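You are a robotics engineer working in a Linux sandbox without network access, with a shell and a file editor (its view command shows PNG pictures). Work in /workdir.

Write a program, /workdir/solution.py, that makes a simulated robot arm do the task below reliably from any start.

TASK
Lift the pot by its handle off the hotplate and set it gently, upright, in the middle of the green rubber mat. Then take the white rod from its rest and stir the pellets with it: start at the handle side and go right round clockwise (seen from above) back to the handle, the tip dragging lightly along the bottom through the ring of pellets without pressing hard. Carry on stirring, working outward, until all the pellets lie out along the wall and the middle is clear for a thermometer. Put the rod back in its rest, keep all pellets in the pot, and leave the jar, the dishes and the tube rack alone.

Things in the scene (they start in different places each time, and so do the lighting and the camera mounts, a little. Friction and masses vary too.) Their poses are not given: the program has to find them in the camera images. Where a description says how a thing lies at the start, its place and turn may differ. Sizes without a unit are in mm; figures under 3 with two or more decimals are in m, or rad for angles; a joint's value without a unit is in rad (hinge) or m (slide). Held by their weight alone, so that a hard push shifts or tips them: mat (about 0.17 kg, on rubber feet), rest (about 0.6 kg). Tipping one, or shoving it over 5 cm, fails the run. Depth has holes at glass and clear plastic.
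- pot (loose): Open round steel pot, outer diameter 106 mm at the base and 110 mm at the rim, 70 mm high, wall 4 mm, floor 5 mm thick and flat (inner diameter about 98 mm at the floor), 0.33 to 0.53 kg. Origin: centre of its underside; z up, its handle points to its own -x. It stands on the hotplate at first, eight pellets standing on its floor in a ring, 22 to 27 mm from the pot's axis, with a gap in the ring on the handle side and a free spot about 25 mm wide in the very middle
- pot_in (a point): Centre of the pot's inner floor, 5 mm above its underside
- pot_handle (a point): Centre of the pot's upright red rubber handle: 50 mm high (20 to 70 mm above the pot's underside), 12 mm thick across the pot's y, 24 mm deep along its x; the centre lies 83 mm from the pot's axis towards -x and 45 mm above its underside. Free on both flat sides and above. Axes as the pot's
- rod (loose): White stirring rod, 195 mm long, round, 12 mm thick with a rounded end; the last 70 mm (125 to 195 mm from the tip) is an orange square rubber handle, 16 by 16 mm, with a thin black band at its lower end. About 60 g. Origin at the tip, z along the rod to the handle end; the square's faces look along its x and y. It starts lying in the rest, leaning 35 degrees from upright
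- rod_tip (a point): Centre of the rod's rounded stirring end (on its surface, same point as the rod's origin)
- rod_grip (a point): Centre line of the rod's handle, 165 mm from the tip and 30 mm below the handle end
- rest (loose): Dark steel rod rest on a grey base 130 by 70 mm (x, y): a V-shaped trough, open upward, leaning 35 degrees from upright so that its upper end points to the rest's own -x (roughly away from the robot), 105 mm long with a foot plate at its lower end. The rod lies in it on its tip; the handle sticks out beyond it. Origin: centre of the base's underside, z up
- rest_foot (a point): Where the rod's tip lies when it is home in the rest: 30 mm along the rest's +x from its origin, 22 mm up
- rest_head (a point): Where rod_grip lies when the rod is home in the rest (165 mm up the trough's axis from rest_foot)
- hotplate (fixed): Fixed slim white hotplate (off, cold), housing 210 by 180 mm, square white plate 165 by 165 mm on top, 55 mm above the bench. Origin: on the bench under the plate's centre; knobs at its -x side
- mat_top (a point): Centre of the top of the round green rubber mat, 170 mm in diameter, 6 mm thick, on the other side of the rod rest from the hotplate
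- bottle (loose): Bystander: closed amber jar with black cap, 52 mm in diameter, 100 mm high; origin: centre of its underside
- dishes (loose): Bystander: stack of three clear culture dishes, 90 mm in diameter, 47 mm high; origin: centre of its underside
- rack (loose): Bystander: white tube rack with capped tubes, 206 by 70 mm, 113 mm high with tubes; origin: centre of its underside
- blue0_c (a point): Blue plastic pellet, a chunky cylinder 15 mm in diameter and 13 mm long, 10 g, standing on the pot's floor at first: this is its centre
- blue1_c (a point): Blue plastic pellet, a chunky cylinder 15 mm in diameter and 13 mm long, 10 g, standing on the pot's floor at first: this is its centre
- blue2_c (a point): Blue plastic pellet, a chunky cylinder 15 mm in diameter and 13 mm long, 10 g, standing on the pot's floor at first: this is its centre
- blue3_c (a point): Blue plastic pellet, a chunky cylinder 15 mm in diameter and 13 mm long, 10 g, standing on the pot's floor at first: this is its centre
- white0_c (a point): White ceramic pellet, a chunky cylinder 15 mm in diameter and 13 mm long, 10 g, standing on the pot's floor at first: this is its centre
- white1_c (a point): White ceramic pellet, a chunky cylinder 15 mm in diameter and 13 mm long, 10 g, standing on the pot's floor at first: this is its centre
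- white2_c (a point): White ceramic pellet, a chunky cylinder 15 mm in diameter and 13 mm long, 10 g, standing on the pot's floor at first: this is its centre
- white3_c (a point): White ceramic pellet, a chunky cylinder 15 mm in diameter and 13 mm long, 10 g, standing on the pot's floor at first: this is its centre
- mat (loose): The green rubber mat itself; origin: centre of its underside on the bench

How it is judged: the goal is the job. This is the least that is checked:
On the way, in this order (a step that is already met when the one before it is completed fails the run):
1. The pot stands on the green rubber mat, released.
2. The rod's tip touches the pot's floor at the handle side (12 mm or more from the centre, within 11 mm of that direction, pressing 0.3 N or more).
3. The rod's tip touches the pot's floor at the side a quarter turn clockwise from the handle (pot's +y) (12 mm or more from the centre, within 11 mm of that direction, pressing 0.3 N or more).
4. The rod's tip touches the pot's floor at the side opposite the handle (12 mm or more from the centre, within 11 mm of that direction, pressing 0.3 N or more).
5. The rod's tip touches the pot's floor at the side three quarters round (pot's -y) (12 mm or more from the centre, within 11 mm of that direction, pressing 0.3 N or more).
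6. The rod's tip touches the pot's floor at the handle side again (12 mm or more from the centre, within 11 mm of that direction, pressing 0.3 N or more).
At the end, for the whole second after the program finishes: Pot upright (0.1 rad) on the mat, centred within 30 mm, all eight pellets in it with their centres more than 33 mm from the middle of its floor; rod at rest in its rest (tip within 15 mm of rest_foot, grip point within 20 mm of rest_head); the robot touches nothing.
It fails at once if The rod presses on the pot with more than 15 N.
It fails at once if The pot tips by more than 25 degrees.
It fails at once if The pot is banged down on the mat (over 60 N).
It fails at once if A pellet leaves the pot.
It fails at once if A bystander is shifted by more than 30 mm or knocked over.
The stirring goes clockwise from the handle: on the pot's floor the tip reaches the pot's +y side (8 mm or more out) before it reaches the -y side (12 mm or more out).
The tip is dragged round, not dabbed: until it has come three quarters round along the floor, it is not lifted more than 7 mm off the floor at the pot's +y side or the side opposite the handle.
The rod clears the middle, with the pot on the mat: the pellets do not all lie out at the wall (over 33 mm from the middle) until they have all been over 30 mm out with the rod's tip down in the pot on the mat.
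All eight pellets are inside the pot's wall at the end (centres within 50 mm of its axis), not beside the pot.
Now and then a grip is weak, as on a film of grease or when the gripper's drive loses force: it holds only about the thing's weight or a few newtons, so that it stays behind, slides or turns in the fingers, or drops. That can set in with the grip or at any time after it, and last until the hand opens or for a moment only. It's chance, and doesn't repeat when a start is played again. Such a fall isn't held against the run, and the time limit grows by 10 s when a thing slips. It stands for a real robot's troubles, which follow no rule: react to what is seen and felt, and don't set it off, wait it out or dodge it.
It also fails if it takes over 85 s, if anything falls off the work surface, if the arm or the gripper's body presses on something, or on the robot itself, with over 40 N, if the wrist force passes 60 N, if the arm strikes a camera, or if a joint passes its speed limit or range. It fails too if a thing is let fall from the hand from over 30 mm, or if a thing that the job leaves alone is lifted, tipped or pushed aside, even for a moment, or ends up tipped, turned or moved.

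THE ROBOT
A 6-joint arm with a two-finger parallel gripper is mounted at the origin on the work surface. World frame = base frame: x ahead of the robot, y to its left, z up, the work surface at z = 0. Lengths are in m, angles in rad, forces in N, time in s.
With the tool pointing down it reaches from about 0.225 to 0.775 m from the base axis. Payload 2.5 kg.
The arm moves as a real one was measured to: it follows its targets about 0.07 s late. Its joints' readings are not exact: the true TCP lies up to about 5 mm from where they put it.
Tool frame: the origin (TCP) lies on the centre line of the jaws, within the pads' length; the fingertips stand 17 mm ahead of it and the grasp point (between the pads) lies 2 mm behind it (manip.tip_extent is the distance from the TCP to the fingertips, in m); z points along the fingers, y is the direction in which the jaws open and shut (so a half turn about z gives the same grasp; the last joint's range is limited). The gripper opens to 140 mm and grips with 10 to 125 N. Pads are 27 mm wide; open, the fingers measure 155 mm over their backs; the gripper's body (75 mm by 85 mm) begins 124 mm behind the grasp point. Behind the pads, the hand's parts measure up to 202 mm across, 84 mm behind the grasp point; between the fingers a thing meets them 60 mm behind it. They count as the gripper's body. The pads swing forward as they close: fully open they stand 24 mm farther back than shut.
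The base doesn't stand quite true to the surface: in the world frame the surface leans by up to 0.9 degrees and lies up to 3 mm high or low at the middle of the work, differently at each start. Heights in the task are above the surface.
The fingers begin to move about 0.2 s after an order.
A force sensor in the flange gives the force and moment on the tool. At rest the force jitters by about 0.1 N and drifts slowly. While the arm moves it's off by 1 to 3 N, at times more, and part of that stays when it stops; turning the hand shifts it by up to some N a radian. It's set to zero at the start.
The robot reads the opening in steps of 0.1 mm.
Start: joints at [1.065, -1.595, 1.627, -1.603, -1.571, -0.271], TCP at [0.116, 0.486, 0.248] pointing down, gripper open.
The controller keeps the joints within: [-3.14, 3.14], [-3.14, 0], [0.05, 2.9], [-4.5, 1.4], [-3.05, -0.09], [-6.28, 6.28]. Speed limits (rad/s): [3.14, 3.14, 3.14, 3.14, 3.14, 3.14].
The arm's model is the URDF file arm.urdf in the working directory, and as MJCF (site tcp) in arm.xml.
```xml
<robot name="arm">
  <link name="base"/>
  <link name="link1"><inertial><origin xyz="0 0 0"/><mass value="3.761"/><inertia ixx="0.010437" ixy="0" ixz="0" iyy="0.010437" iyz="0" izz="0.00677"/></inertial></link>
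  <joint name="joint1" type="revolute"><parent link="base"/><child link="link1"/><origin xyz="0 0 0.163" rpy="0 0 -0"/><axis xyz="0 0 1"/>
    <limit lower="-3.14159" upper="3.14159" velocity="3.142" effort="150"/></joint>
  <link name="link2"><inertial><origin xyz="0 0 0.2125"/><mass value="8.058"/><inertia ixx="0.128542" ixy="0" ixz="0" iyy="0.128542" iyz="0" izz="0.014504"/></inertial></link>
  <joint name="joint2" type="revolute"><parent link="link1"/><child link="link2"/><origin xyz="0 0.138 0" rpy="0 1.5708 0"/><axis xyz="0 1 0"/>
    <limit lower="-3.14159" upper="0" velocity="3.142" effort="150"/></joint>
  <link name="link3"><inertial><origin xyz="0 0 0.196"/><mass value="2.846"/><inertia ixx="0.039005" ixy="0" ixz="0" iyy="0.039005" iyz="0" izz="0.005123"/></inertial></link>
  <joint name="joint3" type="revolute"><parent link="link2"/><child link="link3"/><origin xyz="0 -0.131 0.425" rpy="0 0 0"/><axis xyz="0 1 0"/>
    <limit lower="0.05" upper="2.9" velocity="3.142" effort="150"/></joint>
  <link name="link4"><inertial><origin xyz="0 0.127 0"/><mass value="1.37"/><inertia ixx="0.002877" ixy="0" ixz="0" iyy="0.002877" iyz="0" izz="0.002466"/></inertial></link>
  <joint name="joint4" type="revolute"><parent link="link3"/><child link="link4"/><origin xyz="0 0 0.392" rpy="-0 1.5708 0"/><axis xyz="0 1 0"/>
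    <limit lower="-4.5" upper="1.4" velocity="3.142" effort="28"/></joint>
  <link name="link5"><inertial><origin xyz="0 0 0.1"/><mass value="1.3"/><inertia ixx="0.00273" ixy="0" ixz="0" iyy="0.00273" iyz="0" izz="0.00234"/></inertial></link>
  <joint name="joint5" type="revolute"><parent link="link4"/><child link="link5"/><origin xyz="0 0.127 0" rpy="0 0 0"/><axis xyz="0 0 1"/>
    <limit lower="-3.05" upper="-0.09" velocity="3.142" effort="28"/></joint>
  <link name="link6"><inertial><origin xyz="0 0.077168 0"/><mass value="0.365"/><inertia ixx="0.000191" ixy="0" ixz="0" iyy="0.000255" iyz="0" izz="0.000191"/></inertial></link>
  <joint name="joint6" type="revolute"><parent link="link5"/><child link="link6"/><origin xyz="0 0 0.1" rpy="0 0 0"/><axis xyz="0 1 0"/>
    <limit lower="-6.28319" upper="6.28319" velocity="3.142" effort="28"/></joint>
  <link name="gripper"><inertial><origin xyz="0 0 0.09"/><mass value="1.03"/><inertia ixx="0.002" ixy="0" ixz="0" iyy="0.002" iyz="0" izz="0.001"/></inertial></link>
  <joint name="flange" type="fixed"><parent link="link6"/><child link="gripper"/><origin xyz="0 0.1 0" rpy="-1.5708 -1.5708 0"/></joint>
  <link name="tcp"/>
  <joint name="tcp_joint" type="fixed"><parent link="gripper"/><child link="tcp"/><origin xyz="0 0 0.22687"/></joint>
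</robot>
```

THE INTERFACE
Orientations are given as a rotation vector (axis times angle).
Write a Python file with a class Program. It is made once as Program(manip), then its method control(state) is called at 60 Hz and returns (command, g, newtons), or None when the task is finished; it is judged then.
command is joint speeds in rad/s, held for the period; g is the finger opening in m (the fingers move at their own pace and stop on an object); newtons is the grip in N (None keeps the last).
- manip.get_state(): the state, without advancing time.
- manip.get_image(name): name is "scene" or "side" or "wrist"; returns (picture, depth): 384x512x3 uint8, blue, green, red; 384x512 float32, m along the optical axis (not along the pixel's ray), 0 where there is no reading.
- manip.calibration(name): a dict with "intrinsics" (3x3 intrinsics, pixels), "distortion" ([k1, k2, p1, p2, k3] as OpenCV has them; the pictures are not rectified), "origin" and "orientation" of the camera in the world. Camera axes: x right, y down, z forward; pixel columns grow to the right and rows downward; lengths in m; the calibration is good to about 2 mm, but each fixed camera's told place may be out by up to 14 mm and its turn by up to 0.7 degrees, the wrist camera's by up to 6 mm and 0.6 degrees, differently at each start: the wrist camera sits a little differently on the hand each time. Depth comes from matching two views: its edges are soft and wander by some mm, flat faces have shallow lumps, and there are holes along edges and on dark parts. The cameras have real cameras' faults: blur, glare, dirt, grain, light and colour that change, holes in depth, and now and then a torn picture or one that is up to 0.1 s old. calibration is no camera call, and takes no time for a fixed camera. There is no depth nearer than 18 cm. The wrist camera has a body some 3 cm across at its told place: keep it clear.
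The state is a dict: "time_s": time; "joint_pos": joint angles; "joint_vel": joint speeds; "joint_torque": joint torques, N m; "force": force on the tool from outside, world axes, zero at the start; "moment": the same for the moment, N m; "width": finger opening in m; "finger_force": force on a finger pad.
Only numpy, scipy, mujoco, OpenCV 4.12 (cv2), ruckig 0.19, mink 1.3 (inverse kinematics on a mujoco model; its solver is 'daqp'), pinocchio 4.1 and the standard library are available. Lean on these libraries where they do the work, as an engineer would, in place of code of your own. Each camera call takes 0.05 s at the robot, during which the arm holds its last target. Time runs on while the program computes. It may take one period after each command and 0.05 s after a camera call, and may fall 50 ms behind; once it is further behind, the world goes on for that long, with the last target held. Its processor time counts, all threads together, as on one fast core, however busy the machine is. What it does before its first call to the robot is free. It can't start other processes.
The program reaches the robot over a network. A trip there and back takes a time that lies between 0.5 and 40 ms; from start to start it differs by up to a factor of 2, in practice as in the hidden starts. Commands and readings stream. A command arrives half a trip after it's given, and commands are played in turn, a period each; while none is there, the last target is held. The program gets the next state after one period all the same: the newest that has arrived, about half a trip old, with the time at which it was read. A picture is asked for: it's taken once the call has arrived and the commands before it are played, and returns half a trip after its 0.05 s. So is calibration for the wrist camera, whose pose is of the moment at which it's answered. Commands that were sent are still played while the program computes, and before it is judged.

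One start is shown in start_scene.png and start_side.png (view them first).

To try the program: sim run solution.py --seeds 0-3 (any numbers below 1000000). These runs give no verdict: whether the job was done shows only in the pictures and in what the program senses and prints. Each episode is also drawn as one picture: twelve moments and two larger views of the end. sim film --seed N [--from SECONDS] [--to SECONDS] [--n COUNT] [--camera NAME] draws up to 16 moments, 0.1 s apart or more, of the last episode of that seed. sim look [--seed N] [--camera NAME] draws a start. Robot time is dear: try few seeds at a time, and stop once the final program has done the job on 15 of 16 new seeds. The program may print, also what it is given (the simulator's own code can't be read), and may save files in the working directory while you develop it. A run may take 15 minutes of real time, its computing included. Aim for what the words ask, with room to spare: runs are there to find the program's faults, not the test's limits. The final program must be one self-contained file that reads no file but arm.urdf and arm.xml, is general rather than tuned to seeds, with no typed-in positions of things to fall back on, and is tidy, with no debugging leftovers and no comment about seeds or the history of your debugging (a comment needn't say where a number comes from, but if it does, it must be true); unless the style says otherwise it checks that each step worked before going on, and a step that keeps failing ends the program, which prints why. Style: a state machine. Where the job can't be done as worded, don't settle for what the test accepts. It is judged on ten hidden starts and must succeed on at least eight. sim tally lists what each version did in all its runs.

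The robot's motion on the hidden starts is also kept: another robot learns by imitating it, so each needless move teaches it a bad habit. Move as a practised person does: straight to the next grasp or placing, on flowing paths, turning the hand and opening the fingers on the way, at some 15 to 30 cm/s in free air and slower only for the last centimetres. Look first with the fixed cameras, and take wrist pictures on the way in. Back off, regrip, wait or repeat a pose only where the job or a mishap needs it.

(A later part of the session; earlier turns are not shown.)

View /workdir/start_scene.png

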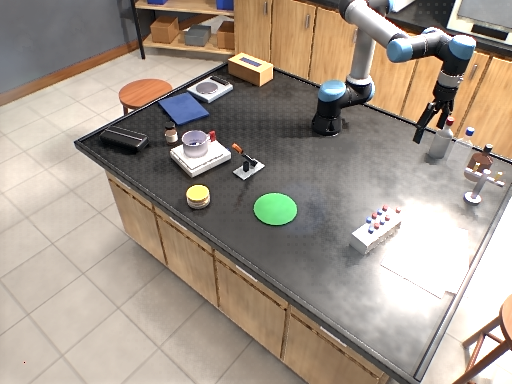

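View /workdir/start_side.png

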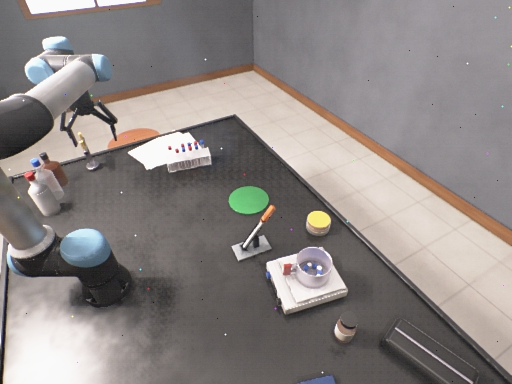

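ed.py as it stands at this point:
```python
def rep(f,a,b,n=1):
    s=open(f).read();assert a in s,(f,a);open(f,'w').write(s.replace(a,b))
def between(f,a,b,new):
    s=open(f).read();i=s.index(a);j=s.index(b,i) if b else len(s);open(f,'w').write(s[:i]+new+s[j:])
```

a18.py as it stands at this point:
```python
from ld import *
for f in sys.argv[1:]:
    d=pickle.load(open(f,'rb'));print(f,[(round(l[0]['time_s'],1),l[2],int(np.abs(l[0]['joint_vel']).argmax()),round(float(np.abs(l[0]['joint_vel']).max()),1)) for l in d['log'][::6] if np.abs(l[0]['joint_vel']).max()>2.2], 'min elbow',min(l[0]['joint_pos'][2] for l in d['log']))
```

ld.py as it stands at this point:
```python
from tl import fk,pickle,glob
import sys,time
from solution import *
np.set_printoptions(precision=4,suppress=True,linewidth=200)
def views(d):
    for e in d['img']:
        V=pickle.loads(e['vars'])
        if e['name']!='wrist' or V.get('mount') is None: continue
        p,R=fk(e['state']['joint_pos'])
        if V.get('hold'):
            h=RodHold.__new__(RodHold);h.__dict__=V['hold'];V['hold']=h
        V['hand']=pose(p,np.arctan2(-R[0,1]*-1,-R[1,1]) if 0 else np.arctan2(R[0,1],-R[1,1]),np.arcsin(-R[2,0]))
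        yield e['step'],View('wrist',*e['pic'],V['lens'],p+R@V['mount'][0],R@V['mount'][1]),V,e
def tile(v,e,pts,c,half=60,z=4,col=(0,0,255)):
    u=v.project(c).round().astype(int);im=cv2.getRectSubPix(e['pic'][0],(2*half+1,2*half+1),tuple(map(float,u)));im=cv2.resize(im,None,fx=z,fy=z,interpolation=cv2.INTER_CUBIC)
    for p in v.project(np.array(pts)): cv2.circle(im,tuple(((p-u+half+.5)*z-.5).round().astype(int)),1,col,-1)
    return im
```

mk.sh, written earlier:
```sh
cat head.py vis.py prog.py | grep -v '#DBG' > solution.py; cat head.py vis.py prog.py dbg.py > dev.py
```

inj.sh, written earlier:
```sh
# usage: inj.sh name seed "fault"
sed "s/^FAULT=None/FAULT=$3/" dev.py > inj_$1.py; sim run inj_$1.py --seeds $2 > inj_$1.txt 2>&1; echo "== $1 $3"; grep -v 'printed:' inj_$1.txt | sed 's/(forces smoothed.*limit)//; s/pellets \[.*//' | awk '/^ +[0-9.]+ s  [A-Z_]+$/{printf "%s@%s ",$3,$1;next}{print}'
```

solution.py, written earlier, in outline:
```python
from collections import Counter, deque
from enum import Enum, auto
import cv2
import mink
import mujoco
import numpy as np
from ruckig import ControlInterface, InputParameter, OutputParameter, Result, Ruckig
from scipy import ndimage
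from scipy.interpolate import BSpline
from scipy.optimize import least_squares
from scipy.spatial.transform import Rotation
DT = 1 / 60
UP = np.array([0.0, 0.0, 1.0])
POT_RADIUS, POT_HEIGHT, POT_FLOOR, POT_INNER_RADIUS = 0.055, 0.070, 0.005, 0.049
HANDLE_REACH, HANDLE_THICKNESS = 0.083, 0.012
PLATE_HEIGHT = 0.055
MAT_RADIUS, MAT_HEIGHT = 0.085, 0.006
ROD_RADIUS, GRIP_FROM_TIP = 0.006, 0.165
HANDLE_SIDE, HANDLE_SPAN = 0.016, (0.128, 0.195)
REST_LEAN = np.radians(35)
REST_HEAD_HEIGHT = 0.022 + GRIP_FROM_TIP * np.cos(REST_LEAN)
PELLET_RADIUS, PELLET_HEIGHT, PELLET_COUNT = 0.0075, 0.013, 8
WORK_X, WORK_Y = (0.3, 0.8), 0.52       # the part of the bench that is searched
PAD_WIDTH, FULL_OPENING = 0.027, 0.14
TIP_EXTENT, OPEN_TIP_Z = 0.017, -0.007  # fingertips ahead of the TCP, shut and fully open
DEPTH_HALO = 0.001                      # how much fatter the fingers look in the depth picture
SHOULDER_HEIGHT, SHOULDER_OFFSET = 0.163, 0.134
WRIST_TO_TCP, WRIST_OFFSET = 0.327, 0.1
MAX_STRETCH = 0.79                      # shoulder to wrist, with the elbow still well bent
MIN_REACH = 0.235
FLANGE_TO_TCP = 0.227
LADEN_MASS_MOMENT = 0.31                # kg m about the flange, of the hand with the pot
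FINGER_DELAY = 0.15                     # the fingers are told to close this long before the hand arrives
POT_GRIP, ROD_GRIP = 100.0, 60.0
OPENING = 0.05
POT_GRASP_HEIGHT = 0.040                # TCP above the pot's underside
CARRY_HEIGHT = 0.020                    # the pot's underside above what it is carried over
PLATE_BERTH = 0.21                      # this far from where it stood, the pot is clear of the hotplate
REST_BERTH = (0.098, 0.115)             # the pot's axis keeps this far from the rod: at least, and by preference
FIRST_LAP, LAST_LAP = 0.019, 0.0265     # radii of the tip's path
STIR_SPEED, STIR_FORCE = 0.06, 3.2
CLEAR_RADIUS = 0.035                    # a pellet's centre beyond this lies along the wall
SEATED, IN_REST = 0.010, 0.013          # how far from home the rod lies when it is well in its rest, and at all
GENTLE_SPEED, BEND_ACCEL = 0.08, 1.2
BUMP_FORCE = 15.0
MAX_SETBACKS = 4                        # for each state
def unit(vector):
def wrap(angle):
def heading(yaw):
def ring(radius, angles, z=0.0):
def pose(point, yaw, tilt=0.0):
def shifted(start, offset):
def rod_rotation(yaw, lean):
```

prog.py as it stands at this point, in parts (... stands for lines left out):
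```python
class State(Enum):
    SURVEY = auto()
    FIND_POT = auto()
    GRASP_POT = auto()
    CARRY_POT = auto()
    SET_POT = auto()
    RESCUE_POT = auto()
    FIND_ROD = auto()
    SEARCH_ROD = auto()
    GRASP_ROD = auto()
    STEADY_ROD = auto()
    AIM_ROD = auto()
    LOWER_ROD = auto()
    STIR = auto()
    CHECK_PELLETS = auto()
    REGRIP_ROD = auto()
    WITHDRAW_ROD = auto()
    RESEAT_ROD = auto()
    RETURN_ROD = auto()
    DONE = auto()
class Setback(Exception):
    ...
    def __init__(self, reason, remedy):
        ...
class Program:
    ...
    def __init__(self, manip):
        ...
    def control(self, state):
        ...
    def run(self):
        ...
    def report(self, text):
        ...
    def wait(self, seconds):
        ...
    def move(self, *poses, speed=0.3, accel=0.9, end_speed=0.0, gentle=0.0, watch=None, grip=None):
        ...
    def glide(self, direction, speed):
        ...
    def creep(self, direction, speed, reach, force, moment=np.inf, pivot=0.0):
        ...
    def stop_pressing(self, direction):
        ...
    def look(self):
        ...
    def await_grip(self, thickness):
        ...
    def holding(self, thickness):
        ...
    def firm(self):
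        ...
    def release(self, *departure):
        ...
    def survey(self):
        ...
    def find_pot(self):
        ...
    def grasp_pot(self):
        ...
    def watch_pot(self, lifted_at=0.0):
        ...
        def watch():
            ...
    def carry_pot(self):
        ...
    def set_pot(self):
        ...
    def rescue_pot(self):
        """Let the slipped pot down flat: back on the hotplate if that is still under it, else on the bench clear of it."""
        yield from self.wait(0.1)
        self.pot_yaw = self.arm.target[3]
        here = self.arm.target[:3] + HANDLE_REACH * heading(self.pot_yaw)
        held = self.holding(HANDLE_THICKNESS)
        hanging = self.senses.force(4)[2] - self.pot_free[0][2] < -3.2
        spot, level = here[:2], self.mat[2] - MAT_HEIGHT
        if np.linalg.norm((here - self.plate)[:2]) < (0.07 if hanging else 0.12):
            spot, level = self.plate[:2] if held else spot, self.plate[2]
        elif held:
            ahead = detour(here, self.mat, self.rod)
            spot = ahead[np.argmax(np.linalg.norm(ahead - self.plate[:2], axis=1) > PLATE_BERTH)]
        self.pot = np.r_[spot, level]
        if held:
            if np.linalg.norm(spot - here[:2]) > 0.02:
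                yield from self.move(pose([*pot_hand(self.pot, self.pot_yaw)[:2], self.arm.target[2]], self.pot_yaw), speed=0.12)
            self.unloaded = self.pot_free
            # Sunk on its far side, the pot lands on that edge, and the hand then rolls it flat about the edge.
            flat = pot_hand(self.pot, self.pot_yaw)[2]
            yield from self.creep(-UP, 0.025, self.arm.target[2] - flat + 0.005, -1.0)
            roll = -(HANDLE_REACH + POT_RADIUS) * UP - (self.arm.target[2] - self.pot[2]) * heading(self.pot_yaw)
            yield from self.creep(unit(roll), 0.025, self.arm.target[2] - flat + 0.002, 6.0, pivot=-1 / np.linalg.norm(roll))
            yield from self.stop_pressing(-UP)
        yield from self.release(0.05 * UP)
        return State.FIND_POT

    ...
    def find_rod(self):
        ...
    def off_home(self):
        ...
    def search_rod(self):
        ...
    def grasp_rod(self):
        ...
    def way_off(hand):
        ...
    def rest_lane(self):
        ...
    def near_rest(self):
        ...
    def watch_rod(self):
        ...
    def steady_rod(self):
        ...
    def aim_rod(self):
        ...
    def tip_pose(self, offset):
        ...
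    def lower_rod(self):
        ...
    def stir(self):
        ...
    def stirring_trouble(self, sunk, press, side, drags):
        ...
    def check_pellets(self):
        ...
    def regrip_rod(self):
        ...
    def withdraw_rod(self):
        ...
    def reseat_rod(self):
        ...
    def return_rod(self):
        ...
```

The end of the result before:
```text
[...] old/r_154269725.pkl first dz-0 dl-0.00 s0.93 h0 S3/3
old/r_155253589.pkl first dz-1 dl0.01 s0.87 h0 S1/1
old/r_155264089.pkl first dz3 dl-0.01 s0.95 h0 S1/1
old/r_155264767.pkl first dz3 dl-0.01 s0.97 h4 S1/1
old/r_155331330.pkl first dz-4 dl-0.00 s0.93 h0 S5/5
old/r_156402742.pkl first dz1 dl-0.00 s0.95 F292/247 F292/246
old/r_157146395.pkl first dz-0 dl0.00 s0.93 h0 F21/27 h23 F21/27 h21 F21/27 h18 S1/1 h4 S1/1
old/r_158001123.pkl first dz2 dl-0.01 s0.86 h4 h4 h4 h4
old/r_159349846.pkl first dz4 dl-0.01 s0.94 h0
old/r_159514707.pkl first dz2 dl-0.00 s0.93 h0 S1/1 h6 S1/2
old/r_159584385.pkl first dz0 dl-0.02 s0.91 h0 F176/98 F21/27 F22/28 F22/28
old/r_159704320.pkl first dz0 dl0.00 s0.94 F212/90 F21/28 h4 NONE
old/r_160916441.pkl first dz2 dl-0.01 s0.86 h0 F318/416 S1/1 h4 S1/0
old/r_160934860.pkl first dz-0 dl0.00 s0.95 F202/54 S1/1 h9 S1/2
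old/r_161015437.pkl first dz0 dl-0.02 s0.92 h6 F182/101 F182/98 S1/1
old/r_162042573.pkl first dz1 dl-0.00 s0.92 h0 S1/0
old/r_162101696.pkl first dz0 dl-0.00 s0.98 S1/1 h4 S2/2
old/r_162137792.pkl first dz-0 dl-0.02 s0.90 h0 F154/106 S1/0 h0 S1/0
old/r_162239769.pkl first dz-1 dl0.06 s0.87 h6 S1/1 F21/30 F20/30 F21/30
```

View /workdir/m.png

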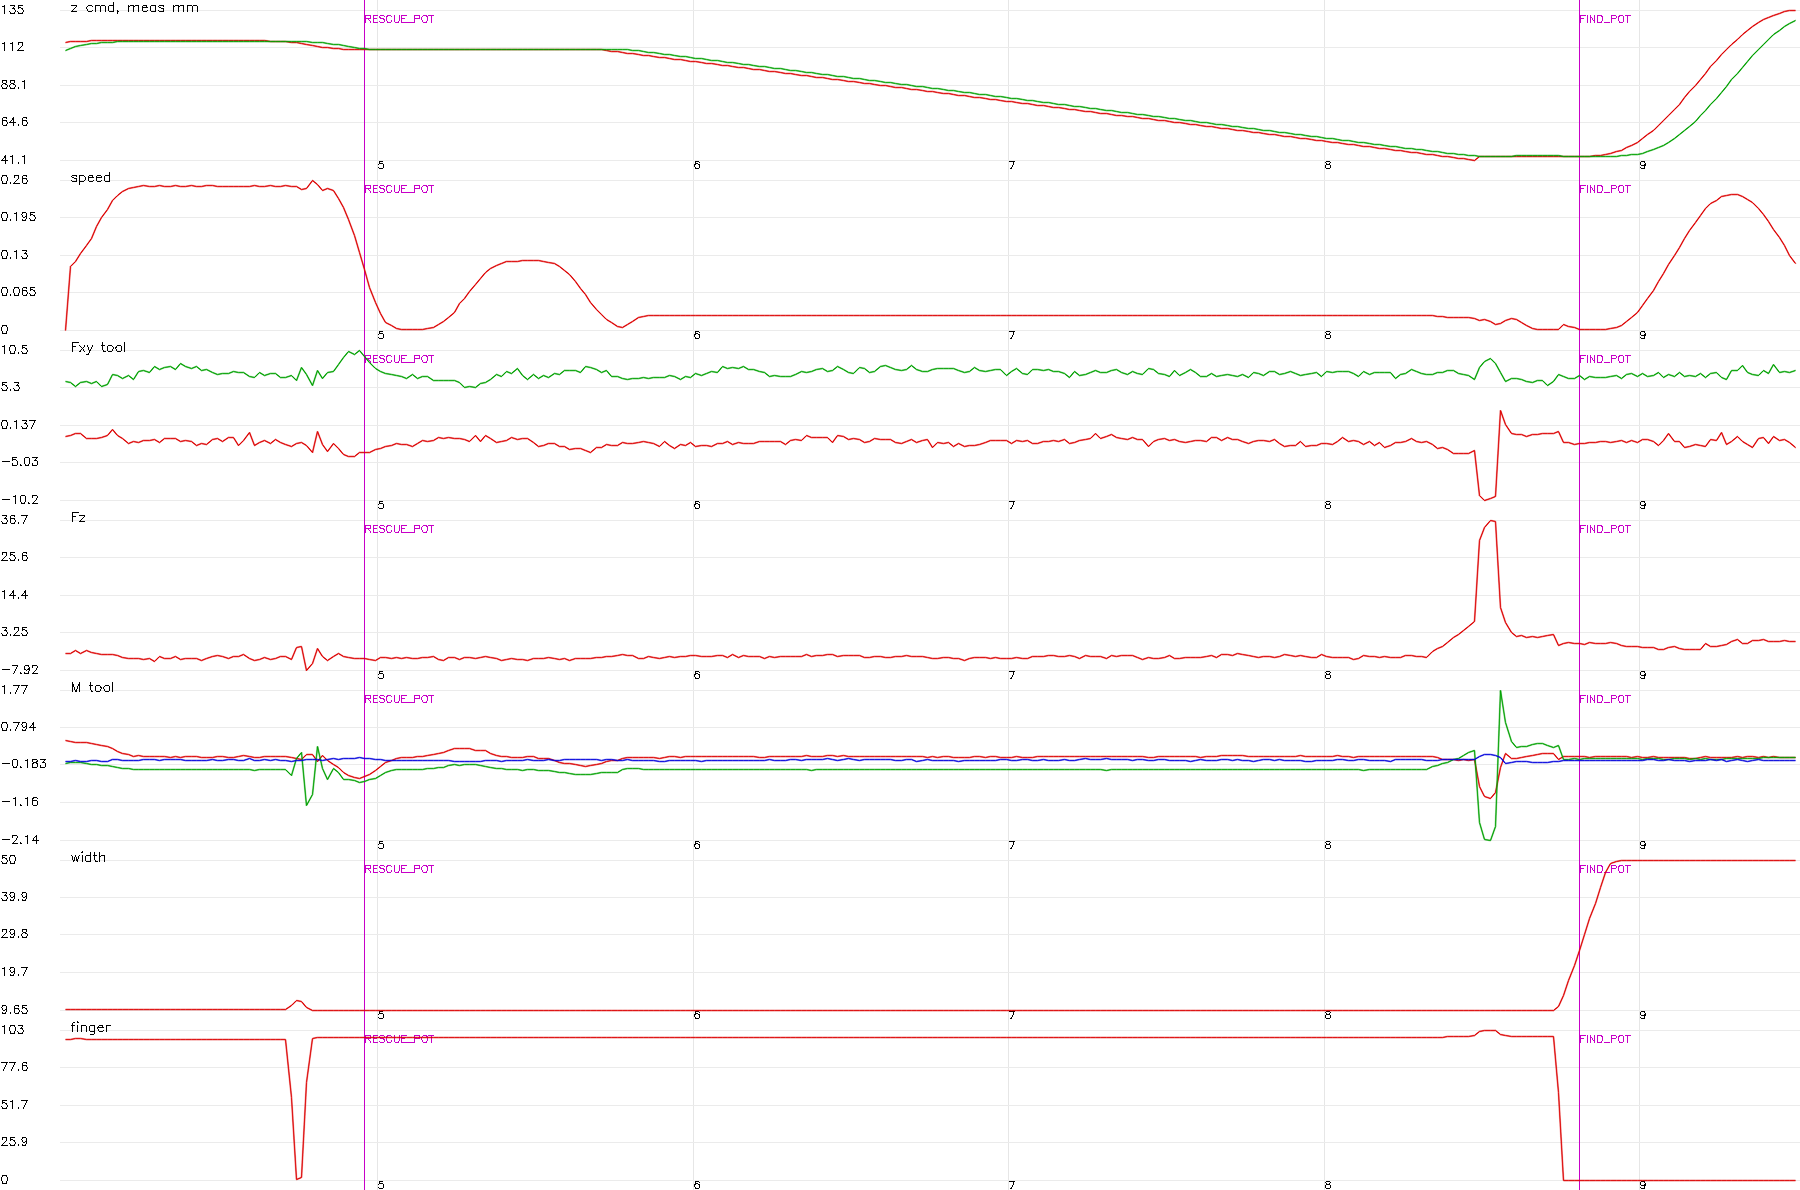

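```bash
cd /workdir; python - <<'E'
from ed import *
rep('prog.py','''            yield from self.creep(-UP, 0.025, self.arm.target[2] - flat + 0.005, -1.0)
''','''            for speed, lowest in ((0.035, flat + 0.01), (0.012, flat - 0.005)):
                yield from self.creep(-UP, speed, self.arm.target[2] - lowest, -1.0)
''')
rep('prog.py','unit(roll), 0.025, self.arm.target[2] - flat + 0.002, 6.0','unit(roll), 0.012, self.arm.target[2] - flat + 0.002, 5.0')
E
sh mk.sh; mv data/r_* old/
sh inj.sh a 21 "('STIR',0.5,99,0.0159)" > o1 & sh inj.sh b 26 "('STIR',1.4,99,0.0161)" > o2 & sh inj.sh c 24 "('LOWER_ROD',0.5,0.15,0.03)" > o3 & sh inj.sh d 27 "('SET_POT',0.3,0.07,0.013)" > o4; wait; cat o1 o2 o3 o4; python a18.py data/r_*
```

```text
== a ('STIR',0.5,99,0.0159)
seed 21: ran (40.73 s, 0.53 s of it while the program computed)
  peaks : {'wrist_N': 21.26, 'joint_speed': 0.37}
SURVEY@0.0 FIND_POT@0.3 GRASP_POT@2.5 CARRY_POT@3.7 SET_POT@6.7 FIND_ROD@8.8      10.5 s  rod [ 0.5418 -0.0787  0.1601  0.1981  0.6113] tip off [0. 0. 0.]
GRASP_ROD@10.5 AIM_ROD@12.2      12.5 s  setback: the grip on the rod has weakened
STEADY_ROD@12.5 RETURN_ROD@12.6      13.8 s  seat True [-0.0097  0.      0.0095] True [-0.022 -0.     0.009] 0.544
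FIND_ROD@14.1      15.1 s  rod [ 0.5418 -0.0792  0.1598  0.2035  0.6114] tip off [ 0.0001 -0.001  -0.0003]
GRASP_ROD@15.1 AIM_ROD@16.7      18.3 s  hold [-0.004  0.    -0.004] tip [0.     0.0003 0.    ] pot-mat [ 0.0007 -0.0003 -0.0004] 
LOWER_ROD@18.3      20.5 s  floor 0.0013
STIR@20.5      21.4 s  setback: the rod slides in the fingers
REGRIP_ROD@21.4 WITHDRAW_ROD@21.8 AIM_ROD@22.3      23.1 s  hold [-0.004  0.    -0.004] tip [-0.0024 -0.0004  0.    ] pot-mat [ 0.0008 -0.0001 -0.0004] 
LOWER_ROD@23.1      25.4 s  floor 0.0009
STIR@25.4 CHECK_PELLETS@32.8      32.9 s  pellets seen [37 39 39 39 40 40 41 42] mm from the middle
RETURN_ROD@32.9      37.8 s  seat True [-0.0007  0.      0.0095] False [ 0.0011  0.     -0.0003] 0.638
FIND_ROD@38.1      39.2 s  rod [ 0.5432 -0.079   0.1599  0.2235  0.6114] tip off [ 0.0018 -0.0016  0.0001]
     39.2 s  finished: the pot is on the mat, its middle is clear and the rod is in its rest
    saved data/r_165108479.pkl
seed 21 drawn, picture: /workdir/pics/film_50_21.png
1 run
== b ('STIR',1.4,99,0.0161)
seed 26: ran (38.03 s, 0.4 s of it while the program computed)
  peaks : {'wrist_N': 6.54, 'joint_speed': 0.37}
SURVEY@0.0 FIND_POT@0.3 GRASP_POT@2.3 CARRY_POT@3.6 SET_POT@6.6 FIND_ROD@8.6      10.5 s  rod [0.517  0.0768 0.1542 0.1663 0.6112] tip off [0. 0. 0.]
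GRASP_ROD@10.5 AIM_ROD@12.1      12.4 s  setback: the grip on the rod has weakened
STEADY_ROD@12.4 AIM_ROD@12.5      14.2 s  hold [0.0086 0.     0.0002] tip [-0.0019  0.0004  0.    ] pot-mat [-0.0003  0.002   0.0013] 
LOWER_ROD@14.2      16.5 s  floor -0.0005
STIR@16.5      18.3 s  setback: the rod slides in the fingers
REGRIP_ROD@18.3 WITHDRAW_ROD@18.8 AIM_ROD@19.3      20.1 s  hold [0.0043 0.     0.0001] tip [ 0.     -0.0003  0.    ] pot-mat [-0.0006  0.0019  0.0013] 
LOWER_ROD@20.1      22.6 s  floor -0.0011
STIR@22.6 CHECK_PELLETS@30.0      30.1 s  pellets seen [38 39 39 39 40 41 41 43] mm from the middle
RETURN_ROD@30.1      35.1 s  seat True [ 0.0001 -0.      0.0095] False [ 0.0009 -0.      0.0001] 0.631
FIND_ROD@35.4      36.5 s  rod [0.5183 0.0758 0.1542 0.1484 0.6115] tip off [0.001  0.0007 0.    ]
     36.5 s  finished: the pot is on the mat, its middle is clear and the rod is in its rest
    saved data/r_165003128.pkl
seed 26 drawn, picture: /workdir/pics/film_52_26.png
1 run
== c ('LOWER_ROD',0.5,0.15,0.03)
seed 24: ran (61.23 s, 0.76 s of it while the program computed)
  peaks : {'wrist_N': 5.97, 'joint_speed': 0.38}
SURVEY@0.0 FIND_POT@0.3 GRASP_POT@3.3 CARRY_POT@4.5 SET_POT@7.2 FIND_ROD@9.3      11.0 s  rod [0.5299 0.0951 0.1533 0.1351 0.6103] tip off [0. 0. 0.]
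GRASP_ROD@11.0 AIM_ROD@12.7      14.3 s  hold [ 0.0003  0.     -0.    ] tip [-0.0011  0.001   0.    ] pot-mat [-0.0002  0.0003  0.0007] 
LOWER_ROD@14.3      15.2 s  setback: the grip on the rod has weakened
STEADY_ROD@15.2 AIM_ROD@15.3      16.1 s  hold [-0.004  0.    -0.012] tip [0.002  0.0037 0.    ] pot-mat [-0.0004  0.0003  0.0007] 
LOWER_ROD@16.1      18.4 s  floor -0.0006
STIR@18.4 CHECK_PELLETS@25.8      25.9 s  pellets seen [38 38 39 40 40 41 41 43] mm from the middle
RETURN_ROD@25.9      30.8 s  seat True [-0.006   0.      0.0095] False [-0.0005  0.      0.002 ] 0.668
FIND_ROD@31.0      32.1 s  rod [0.5332 0.0977 0.1499 0.1735 0.772 ] tip off [-0.0164 -0.0045  0.0136]
     32.1 s  setback: the rod does not lie properly in its rest
GRASP_ROD@32.1 RETURN_ROD@33.9      37.5 s  seat True [-0.0081  0.      0.0095] False [0.0009 0.     0.0011] 0.681
FIND_ROD@37.8      38.9 s  rod [0.5125 0.093  0.1251 0.1317 0.5651] tip off [-0.0113 -0.0009 -0.0323]
     38.9 s  setback: the rod does not lie properly in its rest
GRASP_ROD@38.9 RETURN_ROD@40.4      44.7 s  seat True [0.0095 0.     0.0095] False [ 0.0009  0.     -0.0062] 0.575
FIND_ROD@45.0      46.1 s  rod [0.5279 0.0953 0.1359 0.1357 0.7844] tip off [-0.0237 -0.0028  0.001 ]
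     46.1 s  setback: the rod does not lie properly in its rest
GRASP_ROD@46.1 RETURN_ROD@47.8      51.1 s  seat True [0.0039 0.     0.0095] False [0.001  0.     0.0044] 0.609
FIND_ROD@51.4      52.4 s  rod [0.5133 0.093  0.1259 0.1203 0.5597] tip off [-0.0099  0.0002 -0.032 ]
     52.4 s  setback: the rod does not lie properly in its rest
GRASP_ROD@52.4 RETURN_ROD@54.0      58.3 s  seat False [0.01   0.     0.0095] False [ 0.0012  0.     -0.0062] 0.571
FIND_ROD@58.6      59.7 s  rod [0.5272 0.0954 0.1343 0.1371 0.7856] tip off [-0.0246 -0.0029 -0.0005]
     59.7 s  giving up, FIND_ROD keeps failing: the rod does not lie properly in its rest
    saved data/r_165281009.pkl
seed 24 drawn, picture: /workdir/pics/film_51_24.png
1 run
== d ('SET_POT',0.3,0.07,0.013)
seed 27: ran (34.35 s, 0.33 s of it while the program computed)
  peaks : {'wrist_N': 10.12, 'joint_speed': 0.5}
SURVEY@0.0 FIND_POT@0.3 GRASP_POT@3.5 CARRY_POT@4.7 SET_POT@7.3       8.0 s  setback: the grip on the pot has weakened
RESCUE_POT@8.0 FIND_POT@9.3 GRASP_POT@10.2 CARRY_POT@11.3 SET_POT@11.9 FIND_ROD@13.8      15.6 s  rod [0.6415 0.0637 0.1589 0.1326 0.6106] tip off [0. 0. 0.]
GRASP_ROD@15.6 AIM_ROD@17.2      18.9 s  hold [ 0.0003  0.     -0.    ] tip [-0.0008 -0.0009  0.    ] pot-mat [ 0.0004 -0.0007  0.0005] 
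LOWER_ROD@18.9      20.8 s  floor -0.0008
STIR@20.8 CHECK_PELLETS@28.2      28.3 s  pellets seen [38 39 39 39 40 40 42 43] mm from the middle
RETURN_ROD@28.3      31.5 s  seat True [ 0.0014 -0.     -0.    ] False [ 0.0009  0.     -0.0001] 0.623
FIND_ROD@31.8      32.8 s  rod [0.6396 0.0626 0.1586 0.1211 0.6105] tip off [-0.0021 -0.     -0.0004]
     32.8 s  finished: the pot is on the mat, its middle is clear and the rod is in its rest
    saved data/r_164899053.pkl
seed 27 drawn, picture: /workdir/pics/film_49_27.png
1 run
data/r_164899053.pkl [] min elbow 0.489552
data/r_165003128.pkl [] min elbow 1.0245360000000001
data/r_165108479.pkl [] min elbow 1.076748
data/r_165281009.pkl [] min elbow 0.933768
```

```bash
cd /workdir; cat > a22.py <<'E'
from ld import *
import solution
fo=solution.fit_outline
def spy(*a):
    r=fo(*a);print('  fit',np.array(a[3]),r);return r
solution.fit_outline=spy
T=[];U=[]
d=pickle.load(open(sys.argv[1],'rb'))
for step,v,V,e in views(d):
  if step=='FIND_ROD':
    r=locate_rod(v,V['rod'],.08);print(r);c=V['rod'][:3]-.04*UP
    C=np.array([[x,y,z] for x in(-.008,.008) for y in(-.008,.008) for z in HANDLE_SPAN]+[[0,0,0]]);P=(C-.165*UP)@rod_rotation(*r[3:]).T+r[:3]
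    T.append(tile(v,e,P,c,60,3));U.append(tile(v,{'pic':[cv2.cvtColor(np.clip(v.tint('warm')*400,0,255).astype(np.uint8),cv2.COLOR_GRAY2BGR)]},P,c,60,3))
cv2.imwrite('m.png',np.vstack([np.hstack(T[:5]),np.hstack(U[:5])]))
E
python a22.py data/r_165281009.pkl
```

View /workdir/m.png

```text
  fit [0.5175 0.0936 0.136  0.1396 0.6109] (array([0.5245, 0.095 , 0.136 , 0.1368, 0.6143]), np.float64(0.8837209302325582))
  fit [0.528  0.0948 0.1535 0.1368 0.6143] (array([0.5298, 0.0951, 0.1534, 0.1355, 0.6053]), np.float64(0.9767441860465116))
  fit [0.5304 0.0951 0.1566 0.1355 0.6053] (array([0.5303, 0.0949, 0.1566, 0.133 , 0.6027]), np.float64(0.9534883720930233))
[0.5303 0.0949 0.1566 0.133  0.6027]
  fit [0.5251 0.0959 0.1383 0.1396 0.6981] (array([0.5318, 0.0978, 0.1383, 0.1754, 0.7925]), np.float64(0.813953488372093))
  fit [0.5341 0.0979 0.1508 0.1754 0.7925] (array([0.5334, 0.0977, 0.1508, 0.1739, 0.7688]), np.float64(0.8023255813953488))
  fit [0.5332 0.0977 0.1499 0.1739 0.7688] (array([0.5332, 0.0977, 0.1499, 0.1735, 0.772 ]), np.float64(0.813953488372093))
[0.5332 0.0977 0.1499 0.1735 0.772 ]
  fit [0.5196 0.0938 0.135  0.0698 0.6109] (array([0.5145, 0.0933, 0.135 , 0.1297, 0.556 ]), np.float64(0.8372093023255814))
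  fit [0.5118 0.093  0.1233 0.1297 0.556 ] (array([0.5121, 0.0931, 0.1233, 0.1313, 0.5674]), np.float64(0.8488372093023255))
  fit [0.5126 0.0931 0.1251 0.1313 0.5674] (array([0.5125, 0.093 , 0.1251, 0.1317, 0.5651]), np.float64(0.8604651162790697))
[0.5125 0.093  0.1251 0.1317 0.5651]
  fit [0.5191 0.0936 0.126  0.1396 0.7854] (array([0.5263, 0.0952, 0.126 , 0.1365, 0.8017]), np.float64(0.9418604651162791))
  fit [0.5282 0.0953 0.136  0.1365 0.8017] (array([0.5279, 0.0953, 0.136 , 0.1361, 0.7833]), np.float64(0.9186046511627907))
  fit [0.5279 0.0953 0.1359 0.1361 0.7833] (array([0.5279, 0.0953, 0.1359, 0.1357, 0.7844]), np.float64(0.9418604651162791))
[0.5279 0.0953 0.1359 0.1357 0.7844]
  fit [0.5205 0.0937 0.1364 0.0698 0.6109] (array([0.5154, 0.0933, 0.1364, 0.12  , 0.5498]), np.float64(0.8604651162790697))
  fit [0.5122 0.093  0.123  0.12   0.5498] (array([0.5127, 0.093 , 0.123 , 0.1204, 0.5628]), np.float64(0.8488372093023255))
  fit [0.5133 0.093  0.1258 0.1204 0.5628] (array([0.5133, 0.093 , 0.1259, 0.1203, 0.5597]), np.float64(0.872093023255814))
[0.5133 0.093  0.1259 0.1203 0.5597]
  fit [0.521  0.0937 0.1282 0.1396 0.7854] (array([0.5262, 0.0953, 0.1282, 0.1378, 0.796 ]), np.float64(0.9186046511627907))
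  fit [0.5278 0.0955 0.1362 0.1378 0.796 ] (array([0.5275, 0.0954, 0.1361, 0.1371, 0.7817]), np.float64(0.9302325581395349))
  fit [0.5272 0.0954 0.1343 0.1371 0.7817] (array([0.5272, 0.0954, 0.1343, 0.1371, 0.7856]), np.float64(0.9418604651162791))
[0.5272 0.0954 0.1343 0.1371 0.7856]
```

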